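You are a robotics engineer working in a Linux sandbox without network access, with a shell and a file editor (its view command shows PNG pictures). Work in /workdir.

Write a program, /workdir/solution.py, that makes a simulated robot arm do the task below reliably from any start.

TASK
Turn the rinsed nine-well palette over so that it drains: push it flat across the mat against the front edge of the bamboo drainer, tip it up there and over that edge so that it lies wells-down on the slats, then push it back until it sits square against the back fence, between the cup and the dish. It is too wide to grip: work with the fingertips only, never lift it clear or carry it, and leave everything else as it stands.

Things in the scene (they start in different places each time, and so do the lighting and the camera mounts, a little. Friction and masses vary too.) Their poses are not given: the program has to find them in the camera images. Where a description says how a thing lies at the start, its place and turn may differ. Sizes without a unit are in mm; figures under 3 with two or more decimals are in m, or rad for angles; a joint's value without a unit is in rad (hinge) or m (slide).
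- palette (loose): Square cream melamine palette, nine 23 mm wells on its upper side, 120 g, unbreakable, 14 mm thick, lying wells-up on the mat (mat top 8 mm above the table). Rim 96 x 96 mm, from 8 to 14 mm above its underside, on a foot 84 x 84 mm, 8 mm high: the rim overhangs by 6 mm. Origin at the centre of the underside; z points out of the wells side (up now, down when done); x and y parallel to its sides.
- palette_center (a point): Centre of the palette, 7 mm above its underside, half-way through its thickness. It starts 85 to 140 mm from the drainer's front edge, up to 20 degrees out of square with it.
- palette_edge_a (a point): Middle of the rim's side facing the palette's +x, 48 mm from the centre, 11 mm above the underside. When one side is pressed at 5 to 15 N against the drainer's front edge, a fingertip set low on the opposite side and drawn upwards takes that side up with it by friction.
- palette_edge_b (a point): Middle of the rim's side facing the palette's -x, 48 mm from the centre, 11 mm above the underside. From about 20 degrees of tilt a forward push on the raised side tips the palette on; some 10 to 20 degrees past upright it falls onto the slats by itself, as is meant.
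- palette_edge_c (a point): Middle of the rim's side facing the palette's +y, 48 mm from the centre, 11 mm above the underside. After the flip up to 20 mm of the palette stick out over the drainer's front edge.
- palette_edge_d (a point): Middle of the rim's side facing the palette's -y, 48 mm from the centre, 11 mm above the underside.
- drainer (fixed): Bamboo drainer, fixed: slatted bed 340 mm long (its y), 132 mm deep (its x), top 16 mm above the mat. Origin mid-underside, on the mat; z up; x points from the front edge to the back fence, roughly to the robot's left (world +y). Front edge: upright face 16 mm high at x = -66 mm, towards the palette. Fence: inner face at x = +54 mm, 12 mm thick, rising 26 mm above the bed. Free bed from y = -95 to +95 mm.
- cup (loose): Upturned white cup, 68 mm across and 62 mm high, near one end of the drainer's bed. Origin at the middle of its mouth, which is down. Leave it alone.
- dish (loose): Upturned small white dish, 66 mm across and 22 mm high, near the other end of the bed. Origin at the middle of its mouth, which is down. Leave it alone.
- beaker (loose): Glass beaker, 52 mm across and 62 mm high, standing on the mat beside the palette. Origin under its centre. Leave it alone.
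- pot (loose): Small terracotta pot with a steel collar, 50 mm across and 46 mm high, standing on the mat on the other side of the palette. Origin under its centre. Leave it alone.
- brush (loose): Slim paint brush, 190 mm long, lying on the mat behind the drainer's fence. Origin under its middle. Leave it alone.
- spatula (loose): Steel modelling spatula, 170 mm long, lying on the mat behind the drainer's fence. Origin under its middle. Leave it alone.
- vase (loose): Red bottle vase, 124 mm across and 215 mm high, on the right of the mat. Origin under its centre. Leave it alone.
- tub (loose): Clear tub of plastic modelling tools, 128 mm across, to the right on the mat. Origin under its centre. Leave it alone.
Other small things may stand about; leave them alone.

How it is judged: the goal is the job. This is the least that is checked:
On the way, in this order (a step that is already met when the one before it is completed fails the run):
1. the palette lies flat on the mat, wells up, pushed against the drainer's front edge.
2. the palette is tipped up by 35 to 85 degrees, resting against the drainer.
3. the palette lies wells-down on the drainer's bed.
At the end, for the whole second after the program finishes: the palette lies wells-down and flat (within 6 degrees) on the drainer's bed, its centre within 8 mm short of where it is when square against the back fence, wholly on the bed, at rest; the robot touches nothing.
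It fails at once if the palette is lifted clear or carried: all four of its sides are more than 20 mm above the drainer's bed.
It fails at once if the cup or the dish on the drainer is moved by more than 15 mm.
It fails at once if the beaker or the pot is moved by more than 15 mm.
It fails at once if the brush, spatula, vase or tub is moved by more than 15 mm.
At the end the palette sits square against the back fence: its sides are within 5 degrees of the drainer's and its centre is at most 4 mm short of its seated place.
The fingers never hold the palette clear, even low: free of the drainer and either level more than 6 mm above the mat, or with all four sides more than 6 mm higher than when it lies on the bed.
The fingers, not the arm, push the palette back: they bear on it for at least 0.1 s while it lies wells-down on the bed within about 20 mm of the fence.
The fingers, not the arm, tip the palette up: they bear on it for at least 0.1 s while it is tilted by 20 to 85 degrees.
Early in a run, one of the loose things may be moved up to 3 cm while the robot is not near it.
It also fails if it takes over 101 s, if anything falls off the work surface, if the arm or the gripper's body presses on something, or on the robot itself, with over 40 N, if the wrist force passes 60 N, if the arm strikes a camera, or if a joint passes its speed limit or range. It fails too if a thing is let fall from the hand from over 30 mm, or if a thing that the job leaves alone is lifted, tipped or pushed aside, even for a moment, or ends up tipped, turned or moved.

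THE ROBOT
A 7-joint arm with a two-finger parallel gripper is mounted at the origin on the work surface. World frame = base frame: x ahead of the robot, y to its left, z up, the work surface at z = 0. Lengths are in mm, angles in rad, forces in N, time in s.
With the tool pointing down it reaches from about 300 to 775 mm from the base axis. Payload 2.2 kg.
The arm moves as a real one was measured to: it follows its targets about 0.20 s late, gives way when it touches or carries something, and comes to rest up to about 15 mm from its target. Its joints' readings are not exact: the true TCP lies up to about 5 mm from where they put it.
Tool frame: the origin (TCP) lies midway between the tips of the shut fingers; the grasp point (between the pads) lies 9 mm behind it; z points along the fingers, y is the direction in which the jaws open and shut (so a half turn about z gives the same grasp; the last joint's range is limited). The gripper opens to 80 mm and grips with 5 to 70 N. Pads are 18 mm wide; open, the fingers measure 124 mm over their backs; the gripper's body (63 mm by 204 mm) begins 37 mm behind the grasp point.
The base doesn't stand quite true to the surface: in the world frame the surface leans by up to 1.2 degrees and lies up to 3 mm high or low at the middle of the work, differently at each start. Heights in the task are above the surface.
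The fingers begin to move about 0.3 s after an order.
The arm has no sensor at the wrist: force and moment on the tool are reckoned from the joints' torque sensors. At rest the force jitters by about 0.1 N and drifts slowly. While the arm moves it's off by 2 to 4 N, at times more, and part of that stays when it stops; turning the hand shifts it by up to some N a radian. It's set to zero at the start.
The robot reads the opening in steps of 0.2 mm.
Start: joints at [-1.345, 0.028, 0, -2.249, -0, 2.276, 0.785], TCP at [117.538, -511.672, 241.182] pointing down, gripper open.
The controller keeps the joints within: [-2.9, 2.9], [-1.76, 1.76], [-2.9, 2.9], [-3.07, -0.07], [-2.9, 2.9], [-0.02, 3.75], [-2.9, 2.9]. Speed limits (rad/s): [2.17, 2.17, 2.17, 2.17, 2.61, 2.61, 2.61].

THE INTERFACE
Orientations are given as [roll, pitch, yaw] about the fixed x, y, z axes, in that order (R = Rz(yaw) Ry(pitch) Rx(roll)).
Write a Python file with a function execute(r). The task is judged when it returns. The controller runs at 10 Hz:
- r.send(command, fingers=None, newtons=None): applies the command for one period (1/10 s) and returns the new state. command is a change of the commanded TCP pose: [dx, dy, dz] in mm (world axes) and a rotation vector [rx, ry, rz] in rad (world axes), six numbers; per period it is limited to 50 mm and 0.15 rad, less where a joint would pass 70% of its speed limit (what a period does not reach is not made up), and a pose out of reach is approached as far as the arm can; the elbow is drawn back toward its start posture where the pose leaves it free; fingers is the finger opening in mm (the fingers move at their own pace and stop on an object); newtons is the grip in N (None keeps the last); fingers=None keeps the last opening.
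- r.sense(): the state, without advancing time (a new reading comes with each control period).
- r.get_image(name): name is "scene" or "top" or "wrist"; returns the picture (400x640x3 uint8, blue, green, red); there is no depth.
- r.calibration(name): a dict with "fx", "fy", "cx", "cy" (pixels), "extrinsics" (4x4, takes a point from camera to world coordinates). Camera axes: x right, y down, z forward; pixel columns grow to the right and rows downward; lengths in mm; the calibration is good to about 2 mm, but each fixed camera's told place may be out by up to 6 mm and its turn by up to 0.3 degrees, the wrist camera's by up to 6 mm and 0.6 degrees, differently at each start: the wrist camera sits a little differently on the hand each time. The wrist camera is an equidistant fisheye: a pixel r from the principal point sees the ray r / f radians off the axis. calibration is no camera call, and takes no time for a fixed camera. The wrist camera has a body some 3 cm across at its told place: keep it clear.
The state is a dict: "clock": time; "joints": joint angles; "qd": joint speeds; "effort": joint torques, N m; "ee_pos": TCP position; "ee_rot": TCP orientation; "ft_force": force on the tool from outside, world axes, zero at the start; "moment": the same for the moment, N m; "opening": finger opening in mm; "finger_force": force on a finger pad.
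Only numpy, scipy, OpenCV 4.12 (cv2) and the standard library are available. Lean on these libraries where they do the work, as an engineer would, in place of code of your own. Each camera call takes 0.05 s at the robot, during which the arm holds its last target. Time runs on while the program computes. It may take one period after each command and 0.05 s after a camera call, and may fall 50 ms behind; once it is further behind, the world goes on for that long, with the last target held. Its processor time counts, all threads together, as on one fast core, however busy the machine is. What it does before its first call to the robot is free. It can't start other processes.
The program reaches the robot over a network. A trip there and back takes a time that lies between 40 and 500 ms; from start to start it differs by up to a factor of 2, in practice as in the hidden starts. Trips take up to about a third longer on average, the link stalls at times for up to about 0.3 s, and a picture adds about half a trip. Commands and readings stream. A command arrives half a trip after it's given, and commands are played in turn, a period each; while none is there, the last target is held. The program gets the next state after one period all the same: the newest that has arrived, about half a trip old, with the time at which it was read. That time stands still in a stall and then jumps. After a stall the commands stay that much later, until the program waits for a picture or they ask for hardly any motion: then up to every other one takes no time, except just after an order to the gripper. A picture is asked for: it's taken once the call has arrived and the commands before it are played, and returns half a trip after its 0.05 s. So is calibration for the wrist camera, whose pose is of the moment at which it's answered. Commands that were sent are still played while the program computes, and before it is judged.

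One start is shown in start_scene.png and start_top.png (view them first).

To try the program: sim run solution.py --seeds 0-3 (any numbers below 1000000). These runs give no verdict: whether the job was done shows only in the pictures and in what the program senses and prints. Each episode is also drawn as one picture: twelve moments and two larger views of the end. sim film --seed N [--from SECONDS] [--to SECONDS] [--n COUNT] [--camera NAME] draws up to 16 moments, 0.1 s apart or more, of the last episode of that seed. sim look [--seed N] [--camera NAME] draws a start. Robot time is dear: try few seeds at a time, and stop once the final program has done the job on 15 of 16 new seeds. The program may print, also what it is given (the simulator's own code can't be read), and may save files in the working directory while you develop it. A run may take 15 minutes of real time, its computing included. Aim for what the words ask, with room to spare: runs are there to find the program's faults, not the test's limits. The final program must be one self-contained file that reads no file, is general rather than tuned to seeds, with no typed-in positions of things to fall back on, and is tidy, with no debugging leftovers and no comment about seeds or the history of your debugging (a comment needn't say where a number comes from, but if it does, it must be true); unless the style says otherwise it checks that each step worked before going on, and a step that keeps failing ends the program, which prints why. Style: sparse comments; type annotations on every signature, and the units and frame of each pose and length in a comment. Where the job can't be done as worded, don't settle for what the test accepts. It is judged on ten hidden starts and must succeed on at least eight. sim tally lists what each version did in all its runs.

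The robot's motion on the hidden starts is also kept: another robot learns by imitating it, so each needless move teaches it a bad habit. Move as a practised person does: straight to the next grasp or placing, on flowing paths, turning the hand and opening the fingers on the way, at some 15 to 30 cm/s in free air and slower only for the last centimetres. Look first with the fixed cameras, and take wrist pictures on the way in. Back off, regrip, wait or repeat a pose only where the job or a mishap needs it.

View /workdir/start_scene.png

View /workdir/start_top.png

```bash
cd /workdir; ls -la; sim --help; sim run --help; sim look --help; sim film --help; nproc; python3 -V
```

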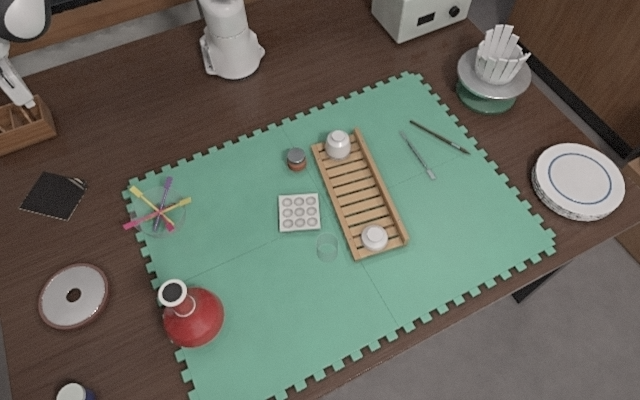

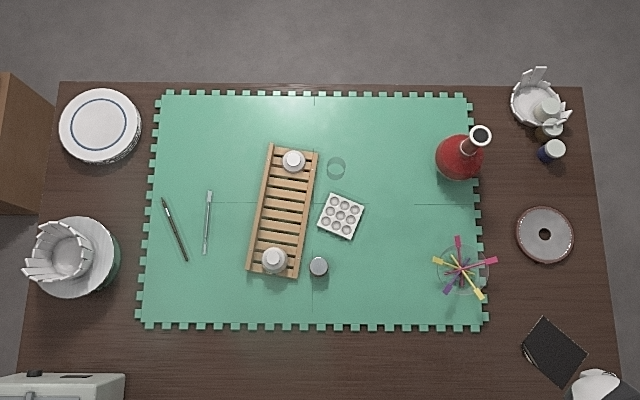

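```text
total 740
drwxr-xr-x  3 agent agent   4096 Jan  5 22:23 .
drwxr-xr-x 23 root  root    4096 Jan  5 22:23 ..
drwxr-xr-x  2 agent agent   4096 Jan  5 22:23 pics
-rw-r--r--  1 agent agent 369020 Jan  1  1970 start_scene.png
-rw-r--r--  1 agent agent 369909 Jan  1  1970 start_top.png
usage: sim [-h] {run,look,film,tally} ...

positional arguments:
  {run,look,film,tally}

options:
  -h, --help            show this help message and exit
usage: sim run [-h] [--seeds SEEDS] [--film] program

positional arguments:
  program

options:
  -h, --help     show this help message and exit
  --seeds SEEDS
  --film
usage: sim look [-h] [--seed SEED] [--camera CAMERA]

options:
  -h, --help       show this help message and exit
  --seed SEED
  --camera CAMERA
usage: sim film [-h] [--seed SEED] [--from START] [--to STOP] [--n N]
                [--camera CAMERA]

options:
  -h, --help       show this help message and exit
  --seed SEED
  --from START
  --to STOP
  --n N
  --camera CAMERA
4
Python 3.13.15
```

```bash
cd /workdir; ls pics; sim tally; sim look --seed 1 --camera top; sim look --seed 1 --camera wrist; sim look --seed 2; ls pics; python3 -c "import cv2,scipy,numpy;print(cv2.__version__,scipy.__version__,numpy.__version__)"; pip list 2>/dev/null
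```

```text
no runs yet
picture: /workdir/pics/look_1.png
picture: /workdir/pics/look_2.png
picture: /workdir/pics/look_3.png
look_1.png
look_2.png
look_3.png
4.12.0 1.16.1 2.3.5
```

View /workdir/pics/look_1.png

View /workdir/pics/look_2.png

View /workdir/pics/look_3.png

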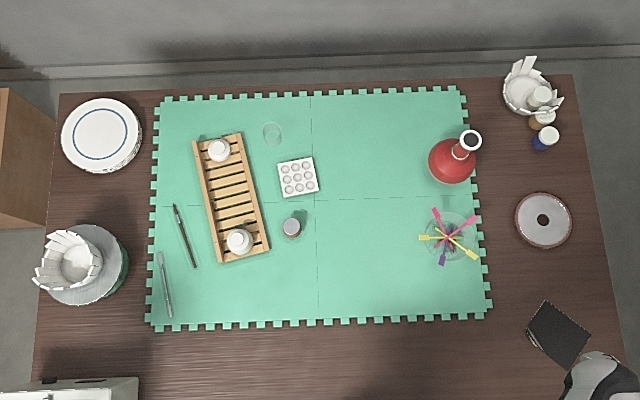

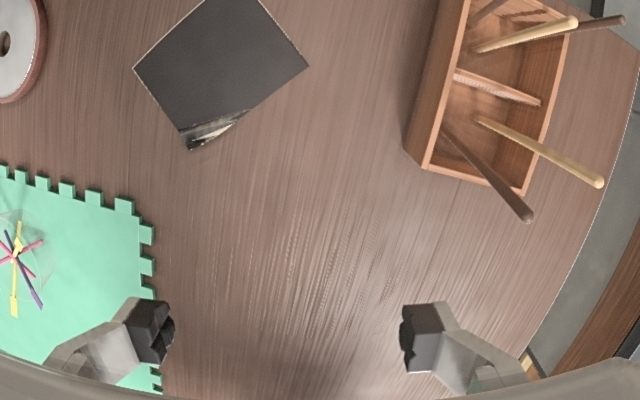

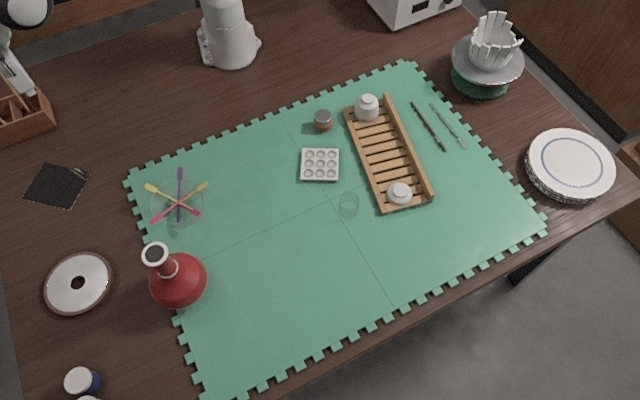

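```bash
cd /workdir; mkdir -p data; cat > cap.py <<'E'
import numpy as np, pickle, glob
def execute(r):
    d={}
    s=r.sense()
    for n in ("top","scene","wrist"):
        d[n]=(r.get_image(n), r.calibration(n))
        print(n, r.sense()["clock"])
    d["s"]=s
    k=len(glob.glob("/workdir/data/cap*.pkl"))
    import hashlib
    h=hashlib.md5(d["top"][0].tobytes()).hexdigest()[:6]
    pickle.dump(d,open(f"data/cap_{h}.pkl","wb"))
    print(h)
    np.set_printoptions(precision=3,suppress=True)
    if k==0:
        print(s)
        for n in ("top","scene","wrist"): print(n,d[n][1])
E
time sim run cap.py --seeds 0-7; ls data pics
```

```text
seed 0: ran (2.53 s)
  peaks (forces smoothed over 0.04 s; joint_speed as a share of its limit): {'wrist_N': 0.05, 'joint_speed': 0.0}
  printed:
    top 0.2417
    scene 0.5667
    wrist 1.1083
    782de4
seed 1: ran (2.55 s)
  peaks (forces smoothed over 0.04 s; joint_speed as a share of its limit): {'wrist_N': 0.07, 'joint_speed': 0.0}
  printed:
    top 0.25
    scene 0.5667
    wrist 1.1417
    d5d19d
seed 2: ran (2.21 s)
  peaks (forces smoothed over 0.04 s; joint_speed as a share of its limit): {'wrist_N': 0.05, 'joint_speed': 0.0}
  printed:
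    top 0.25
    scene 0.4917
    wrist 0.85
    0281f9
    {'clock': 0.0, 'joints': array([-1.345,  0.028,  0.   , -2.248, -0.   ,  2.276,  0.785]), 'qd': array([ 0.002,  0.001,  0.001, -0.003,  0.001,  0.001,  0.   ]), 'effort': array([ -0.228, -28.958,  -0.202,  21.029,   0.487,   2.303,  -0.033]), 'ee_pos': array([ 117.699, -511.731,  241.071]), 'ee_rot': array([-3.142,  0.   , -1.345]), 'ft_force': array([0., 0., 0.]), 'moment': array([ 0.001,  0.003, -0.001]), 'finger_force': 0.0, 'opening': 80.58}
    top {'fx': 447.7335305219294, 'fy': 447.7335305219294, 'cx': 314.30011606881266, 'cy': 201.66181066457366, 'extrinsics': array([[  -0.097,   -0.969,    0.229,  315.91 ],
           [  -0.995,    0.097,   -0.011,   27.694],
           [  -0.011,   -0.229,   -0.973, 1190.607],
           [   0.   ,    0.   ,    0.   ,    1.   ]])}
    scene {'fx': 463.17711044422794, 'fy': 463.17711044422794, 'cx': 323.21657378728673, 'cy': 190.9884767479936, 'extrinsics': array([[   0.463,    0.77 ,   -0.439, 1077.133],
           [   0.886,   -0.4  ,    0.233, -248.281],
           [   0.004,   -0.497,   -0.868, 1021.037],
           [   0.   ,    0.   ,    0.   ,    1.   ]])}
    wrist {'fx': 347.74450845527286, 'fy': 347.74450845527286, 'cx': 319.1824199717943, 'cy': 199.55564381843084, 'extrinsics': array([[  -0.975,   -0.21 ,   -0.077,  125.262],
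           [  -0.224,    0.915,    0.335, -587.526],
           [  -0.   ,    0.344,   -0.939,  334.084],
           [   0.   ,    0.   ,    0.   ,    1.   ]])}
seed 3: ran (2.54 s)
  peaks (forces smoothed over 0.04 s; joint_speed as a share of its limit): {'wrist_N': 0.05, 'joint_speed': 0.0}
  printed:
    top 0.2583
    scene 0.5917
    wrist 1.1417
    0cdc6a
seed 4: ran (2.19 s)
  peaks (forces smoothed over 0.04 s; joint_speed as a share of its limit): {'wrist_N': 0.05, 'joint_speed': 0.0}
  printed:
    top 0.1833
    scene 0.425
    wrist 0.8333
    671cc4
seed 5: ran (2.64 s)
  peaks (forces smoothed over 0.04 s; joint_speed as a share of its limit): {'wrist_N': 0.05, 'joint_speed': 0.0}
  printed:
    top 0.4417
    scene 0.75
    wrist 1.25
    cdeb04
seed 6: ran (2.07 s)
  peaks (forces smoothed over 0.04 s; joint_speed as a share of its limit): {'wrist_N': 0.05, 'joint_speed': 0.0}
  printed:
    top 0.1583
    scene 0.3917
    wrist 0.725
    92fc18
seed 7: ran (2.45 s)
  peaks (forces smoothed over 0.04 s; joint_speed as a share of its limit): {'wrist_N': 0.09, 'joint_speed': 0.0}
  printed:
    top 0.2167
    scene 0.5417
    wrist 1.05
    7c6182
8 run
data:
cap_0281f9.pkl
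cap_0cdc6a.pkl
cap_671cc4.pkl
cap_782de4.pkl
cap_7c6182.pkl
cap_92fc18.pkl
cap_cdeb04.pkl
cap_d5d19d.pkl

pics:
look_1.png
look_2.png
look_3.png

real	0m8.707s
user	0m0.018s
sys	0m0.009s
```

```bash
cd /workdir; i=0; for h in 782de4 d5d19d 0281f9 0cdc6a 671cc4 cdeb04 92fc18 7c6182; do mv data/cap_$h.pkl data/s$i.pkl; i=$((i+1)); done
cat > ortho.py <<'E'
import numpy as np, pickle, cv2
def proj(c,P):
    T=np.linalg.inv(c['extrinsics']); q=P@T[:3,:3].T+T[:3,3]
    return np.stack([c['fx']*q[...,0]/q[...,2]+c['cx'],c['fy']*q[...,1]/q[...,2]+c['cy']],-1)
for n in ('top','scene'):
    o=[]
    for i in range(8):
        d=pickle.load(open(f'data/s{i}.pkl','rb')); im,c=d[n]
        X,Y=np.meshgrid(np.arange(820,270,-1.2),np.arange(380,-200,-1.2),indexing='ij')
        uv=proj(c,np.stack([X,Y,X*0+22],-1)).astype('f')
        o.append(cv2.remap(im,uv[...,0],uv[...,1],cv2.INTER_CUBIC))
    cv2.imwrite(f'pics/o_{n}.png',np.vstack([np.hstack(o[:4]),np.hstack(o[4:])]))
E
python3 ortho.py
```

View /workdir/pics/o_top.png

View /workdir/pics/o_scene.png

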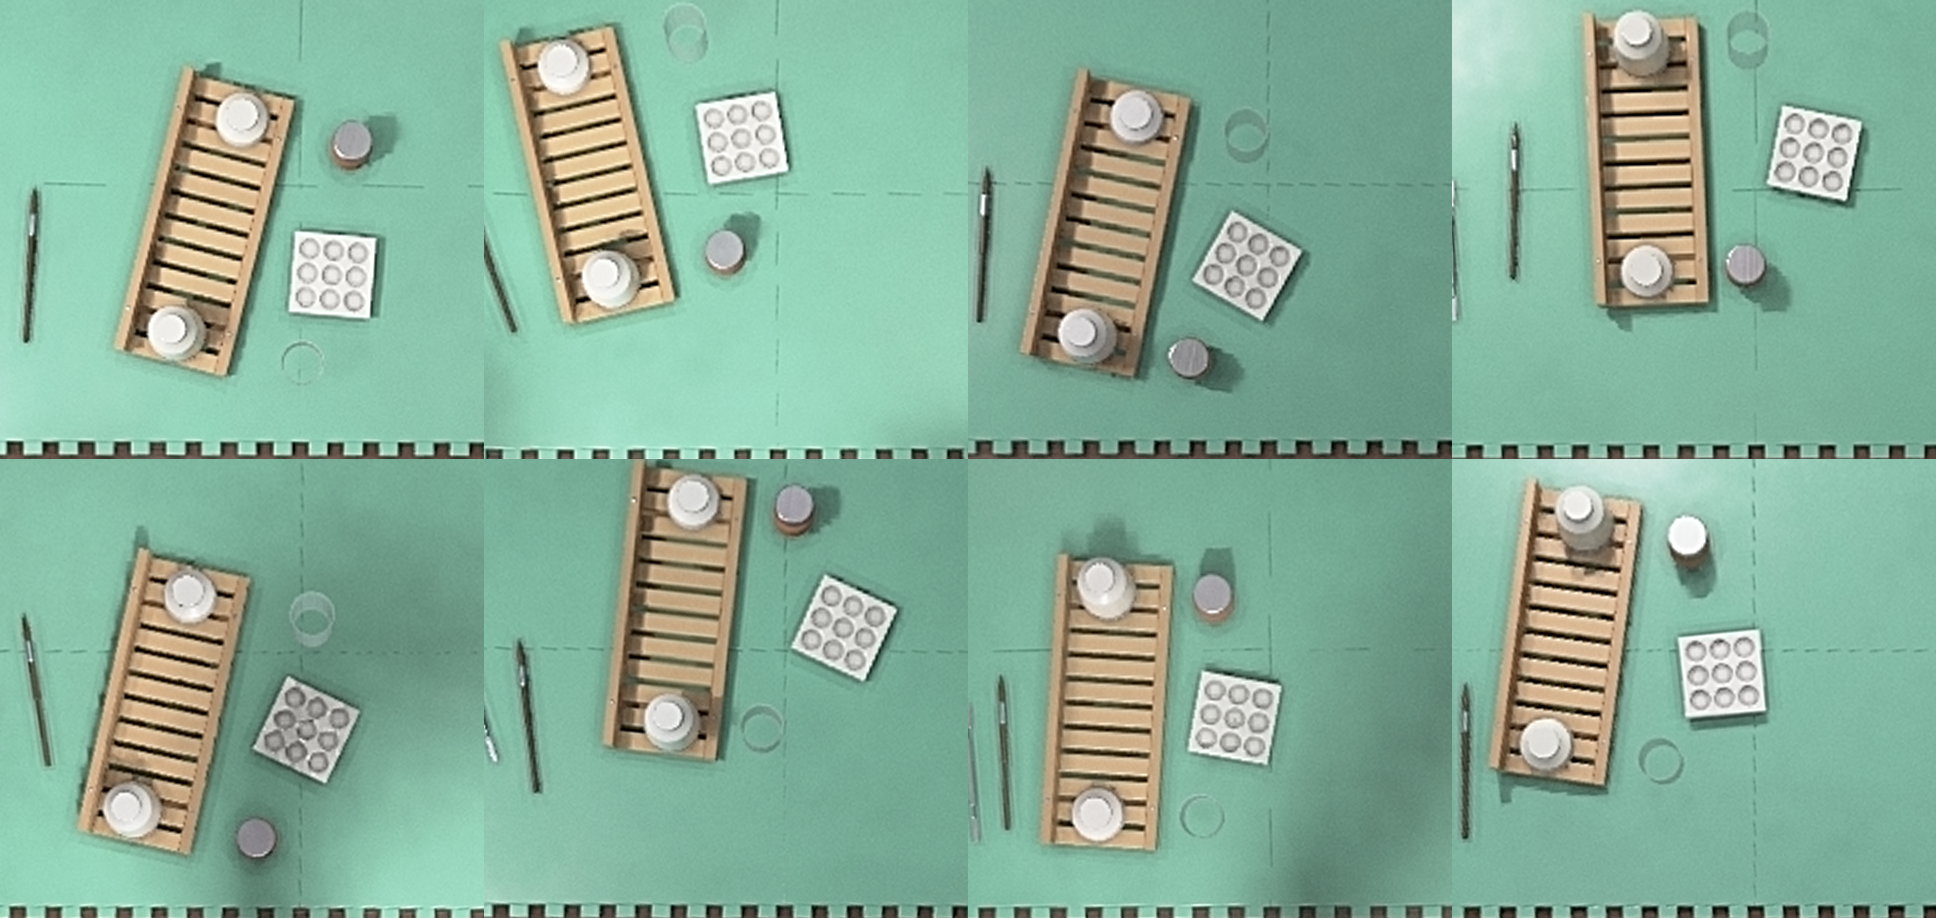

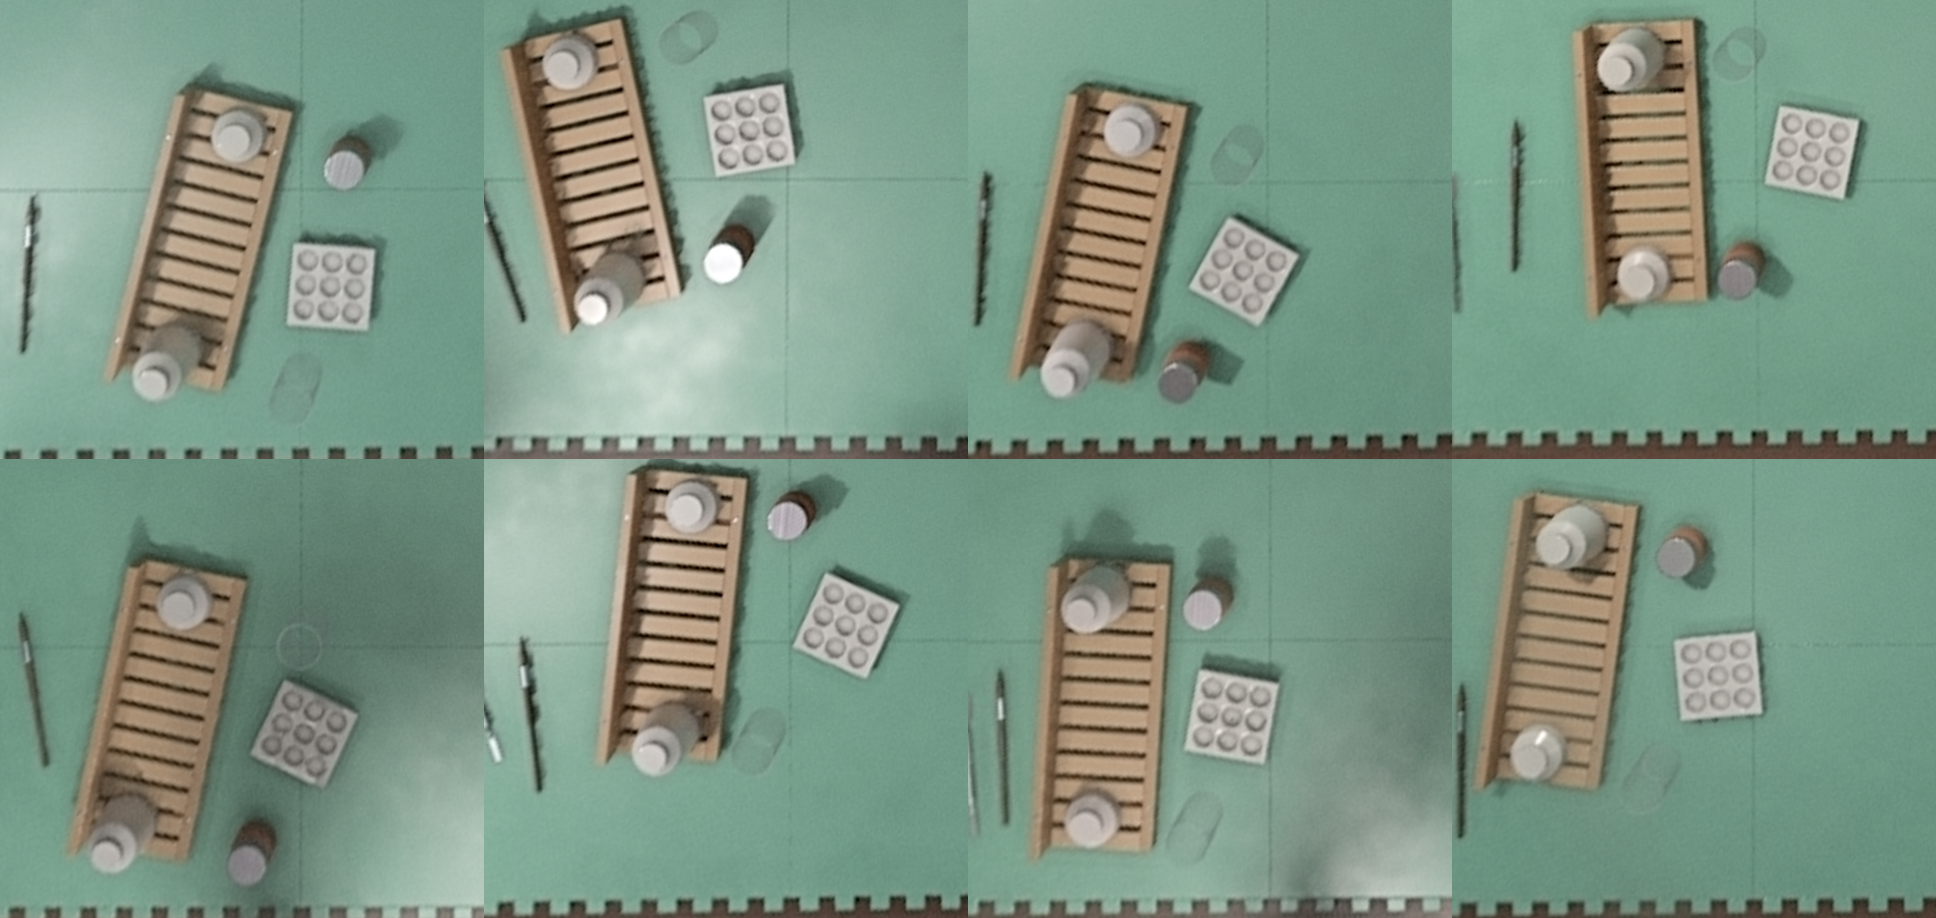

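```bash
cd /workdir; cat > vis.py <<'E'
from __future__ import annotations

from dataclasses import dataclass
from typing import Any, Callable

import cv2
import numpy as np
from scipy.interpolate import BPoly
from scipy.ndimage import gaussian_filter1d, map_coordinates
from scipy.optimize import least_squares
from scipy.spatial.transform import Rotation, Slerp

cv2.setNumThreads(1)

# Sizes in mm; heights are above the mat, except MAT_Z (world).
MAT_Z = 8.0
HALF, FOOT_HALF, FOOT_H, THICK = 48.0, 42.0, 8.0, 14.0
FRONT_X, FENCE_X, BACK_X, END_Y, FREE_Y = -66.0, 54.0, 66.0, 170.0, 95.0  # drainer frame
BED_H, FENCE_H = 16.0, 42.0
SEAT_X = FENCE_X - HALF


class Failure(Exception):
    """A step cannot be done; the message says why."""


@dataclass
class Frame:
    """An upright frame: origin (mm) and yaw (rad) in its parent frame."""

    origin: np.ndarray
    yaw: float

    def out(self, points: Any) -> np.ndarray:
        """Points (..., 3), mm, from this frame to the parent."""
        return np.asarray(points, float) @ turn(self.yaw).as_matrix().T + self.origin

    def into(self, points: Any) -> np.ndarray:
        """Points (..., 3), mm, from the parent to this frame."""
        return (np.asarray(points, float) - self.origin) @ turn(self.yaw).as_matrix()

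    def child(self, local: Frame) -> Frame:
        return Frame(self.out(local.origin), self.yaw + local.yaw)

    def relative(self, other: Frame) -> Frame:
        return Frame(self.into(other.origin), other.yaw - self.yaw)


def turn(yaw: float) -> Rotation:
    """Rotation by yaw (rad) about z."""
    return Rotation.from_rotvec([0.0, 0.0, yaw])


class View:
    """One picture with its calibration."""

    def __init__(self, image: np.ndarray, calibration: dict, fisheye: bool = False) -> None:
        self.cal, self.fisheye = calibration, fisheye
        self.pose = np.asarray(calibration["extrinsics"], float)  # camera to world, mm
        blue, green, red = cv2.split(image.astype(np.float32))
        self.grey = green
        self.wood = (red - green) / (red + green + 20)
        self.white = np.minimum(red, blue) / (np.maximum(red, green) + 20)

    def pixels(self, points: np.ndarray) -> tuple[np.ndarray, np.ndarray]:
        """Rows and columns of world points (..., 3), mm."""
        x, y, z = np.moveaxis((points - self.pose[:3, 3]) @ self.pose[:3, :3], -1, 0)
        radius = np.hypot(x, y) + 1e-9
        scale = np.arctan2(radius, z) / radius if self.fisheye else 1 / z
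        return self.cal["fy"] * y * scale + self.cal["cy"], self.cal["fx"] * x * scale + self.cal["cx"]

    def sample(self, channel: np.ndarray, points: np.ndarray) -> np.ndarray:
        """The channel at world points (..., 3), mm; NaN outside the picture."""
        return map_coordinates(channel, self.pixels(points), order=1, cval=np.nan)


def grid(xs: np.ndarray, ys: np.ndarray, z: float) -> np.ndarray:
    """Level grid of points (len(xs), len(ys), 3), mm, in the frame of its arguments."""
    return np.stack(np.broadcast_arrays(xs[:, None], ys[None, :], z), -1)


# An upright face: its two ends (x, y), anticlockwise round the body, and its bottom and top z; mm, body frame.
Face = tuple[tuple[float, float], tuple[float, float], float, float]

DRAINER_FACES: list[Face] = [
    ((FRONT_X, END_Y), (FRONT_X, -END_Y), 0.0, BED_H),
    ((BACK_X, -END_Y), (BACK_X, END_Y), 0.0, FENCE_H),
    ((FRONT_X, -END_Y), (FENCE_X, -END_Y), BED_H / 2, BED_H),
    ((FENCE_X, END_Y), (FRONT_X, END_Y), BED_H / 2, BED_H),
]


def rim_faces(bottom: float, top: float) -> list[Face]:
    """The palette's rim between two heights above the mat, mm."""
    corners = [(-HALF, -HALF), (HALF, -HALF), (HALF, HALF), (-HALF, HALF)]
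    return [(corners[i - 1], corners[i], bottom, top) for i in range(4)]


def fit_outline(view: View, channel: np.ndarray, faces: list[Face], guess: Frame,
                reaches: tuple[float, ...], fit_height: bool = False) -> tuple[Frame, float]:
    """Snap a body's outline to where the channel drops, searching ever shorter reaches (mm).

    Returns the body's world frame and the share of its outline that was found.
    """
    frame, share = guess, 0.0
    for reach in reaches:
        eye = frame.into(view.pose[:3, 3])
        points, normals = [], []
        for start, end, bottom, top in faces:
            along = np.subtract(end, start)
            normal = np.array([along[1], -along[0], 0.0]) / np.linalg.norm(along)
            z = bottom if (eye[:2] - start) @ normal[:2] > 0 else top
            for t in np.linspace(0.1, 0.9, int(np.linalg.norm(along) / 5)):
                points.append([*(start + t * along), z])
                normals.append(normal)
        points, normals = np.array(points), np.array(normals)
        offsets = np.arange(-reach, reach, 0.25)
        profiles = view.sample(channel, frame.out(points[:, None] + offsets[:, None] * normals[:, None]))
        drop = -gaussian_filter1d(profiles, 5.0, axis=1, order=1, mode="nearest")
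        seen = np.isfinite(drop).all(1) & (np.nan_to_num(drop).max(1) > 0.001)
        if seen.mean() < 0.25:
            return frame, 0.0
        points, normals = points[seen], normals[seen]
        rays = points + offsets[drop[seen].argmax(1), None] * normals - eye

        def misfit(change: np.ndarray) -> np.ndarray:
            lift = change[3] if fit_height else 0.0
            hits = eye + rays * ((points[:, 2] + lift - eye[2]) / rays[:, 2])[:, None]
            local = Frame(np.array([change[0], change[1], lift]), change[2] / 100).into(hits)
            return np.r_[((local - points) * normals).sum(1), 0.02 * change]

        fit = least_squares(misfit, np.zeros(4), loss="cauchy", f_scale=reach / 6, xtol=1e-3, ftol=1e-3)
        frame = frame.child(Frame(fit.x[[0, 1, 3]], fit.x[2] / 100))
        share = float((np.abs(fit.fun[:-4]) < 2.0).sum() / len(seen))
    return frame, share


def find_drainer(view: View) -> Frame | None:
    """The drainer's world frame in a fixed camera's picture."""
    cell = 4.0  # mm
    plane = grid(np.arange(200, 950, cell), np.arange(-350, 550, cell), MAT_Z + BED_H)  # world, mm
    bamboo = (view.sample(view.wood, plane) > 0.03) & (view.sample(view.grey, plane) > 75)
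    bamboo = cv2.morphologyEx(bamboo.astype(np.uint8), cv2.MORPH_CLOSE, np.ones((5, 5), np.uint8))
    for contour in cv2.findContours(bamboo, cv2.RETR_LIST, cv2.CHAIN_APPROX_SIMPLE)[0]:
        corners = cv2.boxPoints(cv2.minAreaRect(contour))[:, ::-1] * cell + plane[0, 0, :2]
        short, long = sorted(np.diff(corners[:3], axis=0), key=np.linalg.norm)
        if abs(np.linalg.norm(long) - 2 * END_Y) > 40 or abs(np.linalg.norm(short) - 2 * BACK_X) > 30:
            continue
        short = short * np.sign(short[1])
        guess = Frame(np.array([*corners.mean(0), MAT_Z]), float(np.arctan2(short[1], short[0])))
        frame, share = fit_outline(view, view.wood, DRAINER_FACES, guess, (18.0, 6.0))
        if share > 0.5:
            return frame
    return None


def find_palette(view: View, drainer: Frame, on_bed: bool) -> Frame | None:
    """The world frame, at mat level, of the palette lying on the mat or on the bed."""
    cell, span = 2.5, 24  # mm, cells from the template's middle to its border
    rim = (BED_H, BED_H + THICK - FOOT_H) if on_bed else (FOOT_H, THICK)
    xs = np.arange(-125, 85, cell) if on_bed else np.arange(-315, -35, cell)  # drainer frame, mm
    plane = grid(xs, np.arange(-140, 141, cell), rim[1])
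    picture = view.sample(view.white, drainer.out(plane))
    picture[np.isnan(picture)] = np.nanmean(picture)
    ticks = np.arange(-span, span + 1) * cell
    best, guess = 0.3, None
    for yaw in np.radians(np.arange(-42, 45, 6)):
        square = np.abs(Frame(np.zeros(3), yaw).into(grid(ticks, ticks, 0.0))).max(-1) < HALF
        _, score, _, (col, row) = cv2.minMaxLoc(cv2.matchTemplate(picture, square.astype(np.float32), cv2.TM_CCOEFF_NORMED))
        if score > best:
            best, guess = score, Frame(plane[row + span, col + span] * [1, 1, 0], float(yaw))
    if guess is None:
        return None
    frame, share = fit_outline(view, view.white, rim_faces(*rim), drainer.child(guess), (9.0, 4.0), view.fisheye)
    find_palette.dbg=(best,share)
    return frame if share > 0.5 else None
E
cat > t1.py <<'E'
from vis import *
import pickle,time
np.set_printoptions(precision=1,suppress=True)
for i in range(8):
    d=pickle.load(open(f'data/s{i}.pkl','rb'))
    for n in ('top','scene'):
        t=time.time();v=View(*d[n]);D=find_drainer(v)
        if D is None: print(i,n,None);continue
        P=find_palette(v,D,False)
        p=D.relative(P)
        print(i,n,D.origin,round(np.degrees(D.yaw),2),P.origin,p.origin,round(np.degrees(p.yaw),1),np.round(find_palette.dbg,2).tolist(),round(time.time()-t,3))
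E
python3 t1.py
python3 - <<'E'
import pickle,cv2,numpy as np
d=pickle.load(open('/workdir/data/s2.pkl','rb'))
a=cv2.resize(d['top'][0][100:330,380:560],None,fx=4,fy=4,interpolation=cv2.INTER_CUBIC)
b=cv2.resize(d['scene'][0][100:330,90:270],None,fx=4,fy=4,interpolation=cv2.INTER_CUBIC)
cv2.imwrite('/workdir/pics/t.png',np.hstack([a,b]))
E
```

View /workdir/pics/t.png

```text
0 top [549.4 133.5   8. ] 75.87 [490.8 -18.    8. ] [-161.2   19.8    0. ] 9.2 [0.93, 0.97] 0.041
0 scene [536.3 135.5   8. ] 75.81 [474.9 -17.4   8. ] [-163.3   22.     0. ] 9.1 [0.91, 0.74] 0.026
1 top [610.1 252.9   8. ] 102.72 [655.6  71.3   8. ] [-187.2   -4.4    0. ] -3.5 [0.94, 1.0] 0.024
1 scene [618.5 244.9   8. ] 102.25 [663.2  62.5   8. ] [-187.7   -4.9    0. ] -3.0 [0.87, 1.0] 0.025
2 top [547.5 213.1   8. ] 78.54 [502.1  46.    8. ] [-172.8   11.3    0. ] -18.2 [0.95, 0.99] 0.025
2 scene [538.9 217.1   8. ] 78.31 [494.4  50.9   8. ] [-171.7    9.9    0. ] -17.2 [0.91, 0.79] 0.025
3 top [623.8 144.3   8. ] 91.97 [637.1 -54.    8. ] [-198.6   -6.5    0. ] -13.1 [0.92, 1.0] 0.026
3 scene [624.3 148.7   8. ] 93.04 [636.9 -50.5   8. ] [-199.5   -2.     0. ] -13.9 [0.93, 0.93] 0.026
4 top [525.7 182.4   8. ] 77.61 [495.6  12.8   8. ] [-172.1   -7.     0. ] -12.9 [0.95, 1.0] 0.023
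4 scene [522.1 186.1   8. ] 77.9 [490.3  17.    8. ] [-172.    -4.4    0. ] -12.9 [0.86, 0.62] 0.024
5 top [635.4 149.3   8. ] 83.55 [618.3 -51.6   8. ] [-201.5   -5.5    0. ] -18.3 [0.95, 1.0] 0.023
5 scene [635.1 148.8   8. ] 83.84 [619.7 -53.2   8. ] [-202.4   -6.3    0. ] -17.6 [0.91, 0.88] 0.023
6 top [524.6 212.1   8. ] 86.47 [509.9  61.    8. ] [-151.7    5.3    0. ] -6.4 [0.95, 0.99] 0.023
6 scene [523.7 216.8   8. ] 86.35 [510.  64.   8.] [-153.4    4.     0. ] -6.4 [0.86, 0.95] 0.026
7 top [605.9 242.3   8. ] 82.45 [563.1  56.7   8. ] [-189.6   18.     0. ] 13.2 [0.95, 0.91] 0.024
7 scene [602.9 248.9   8. ] 82.08 [558.4  62.2   8. ] [-191.    18.4    0. ] 13.3 [0.92, 1.0] 0.024
```

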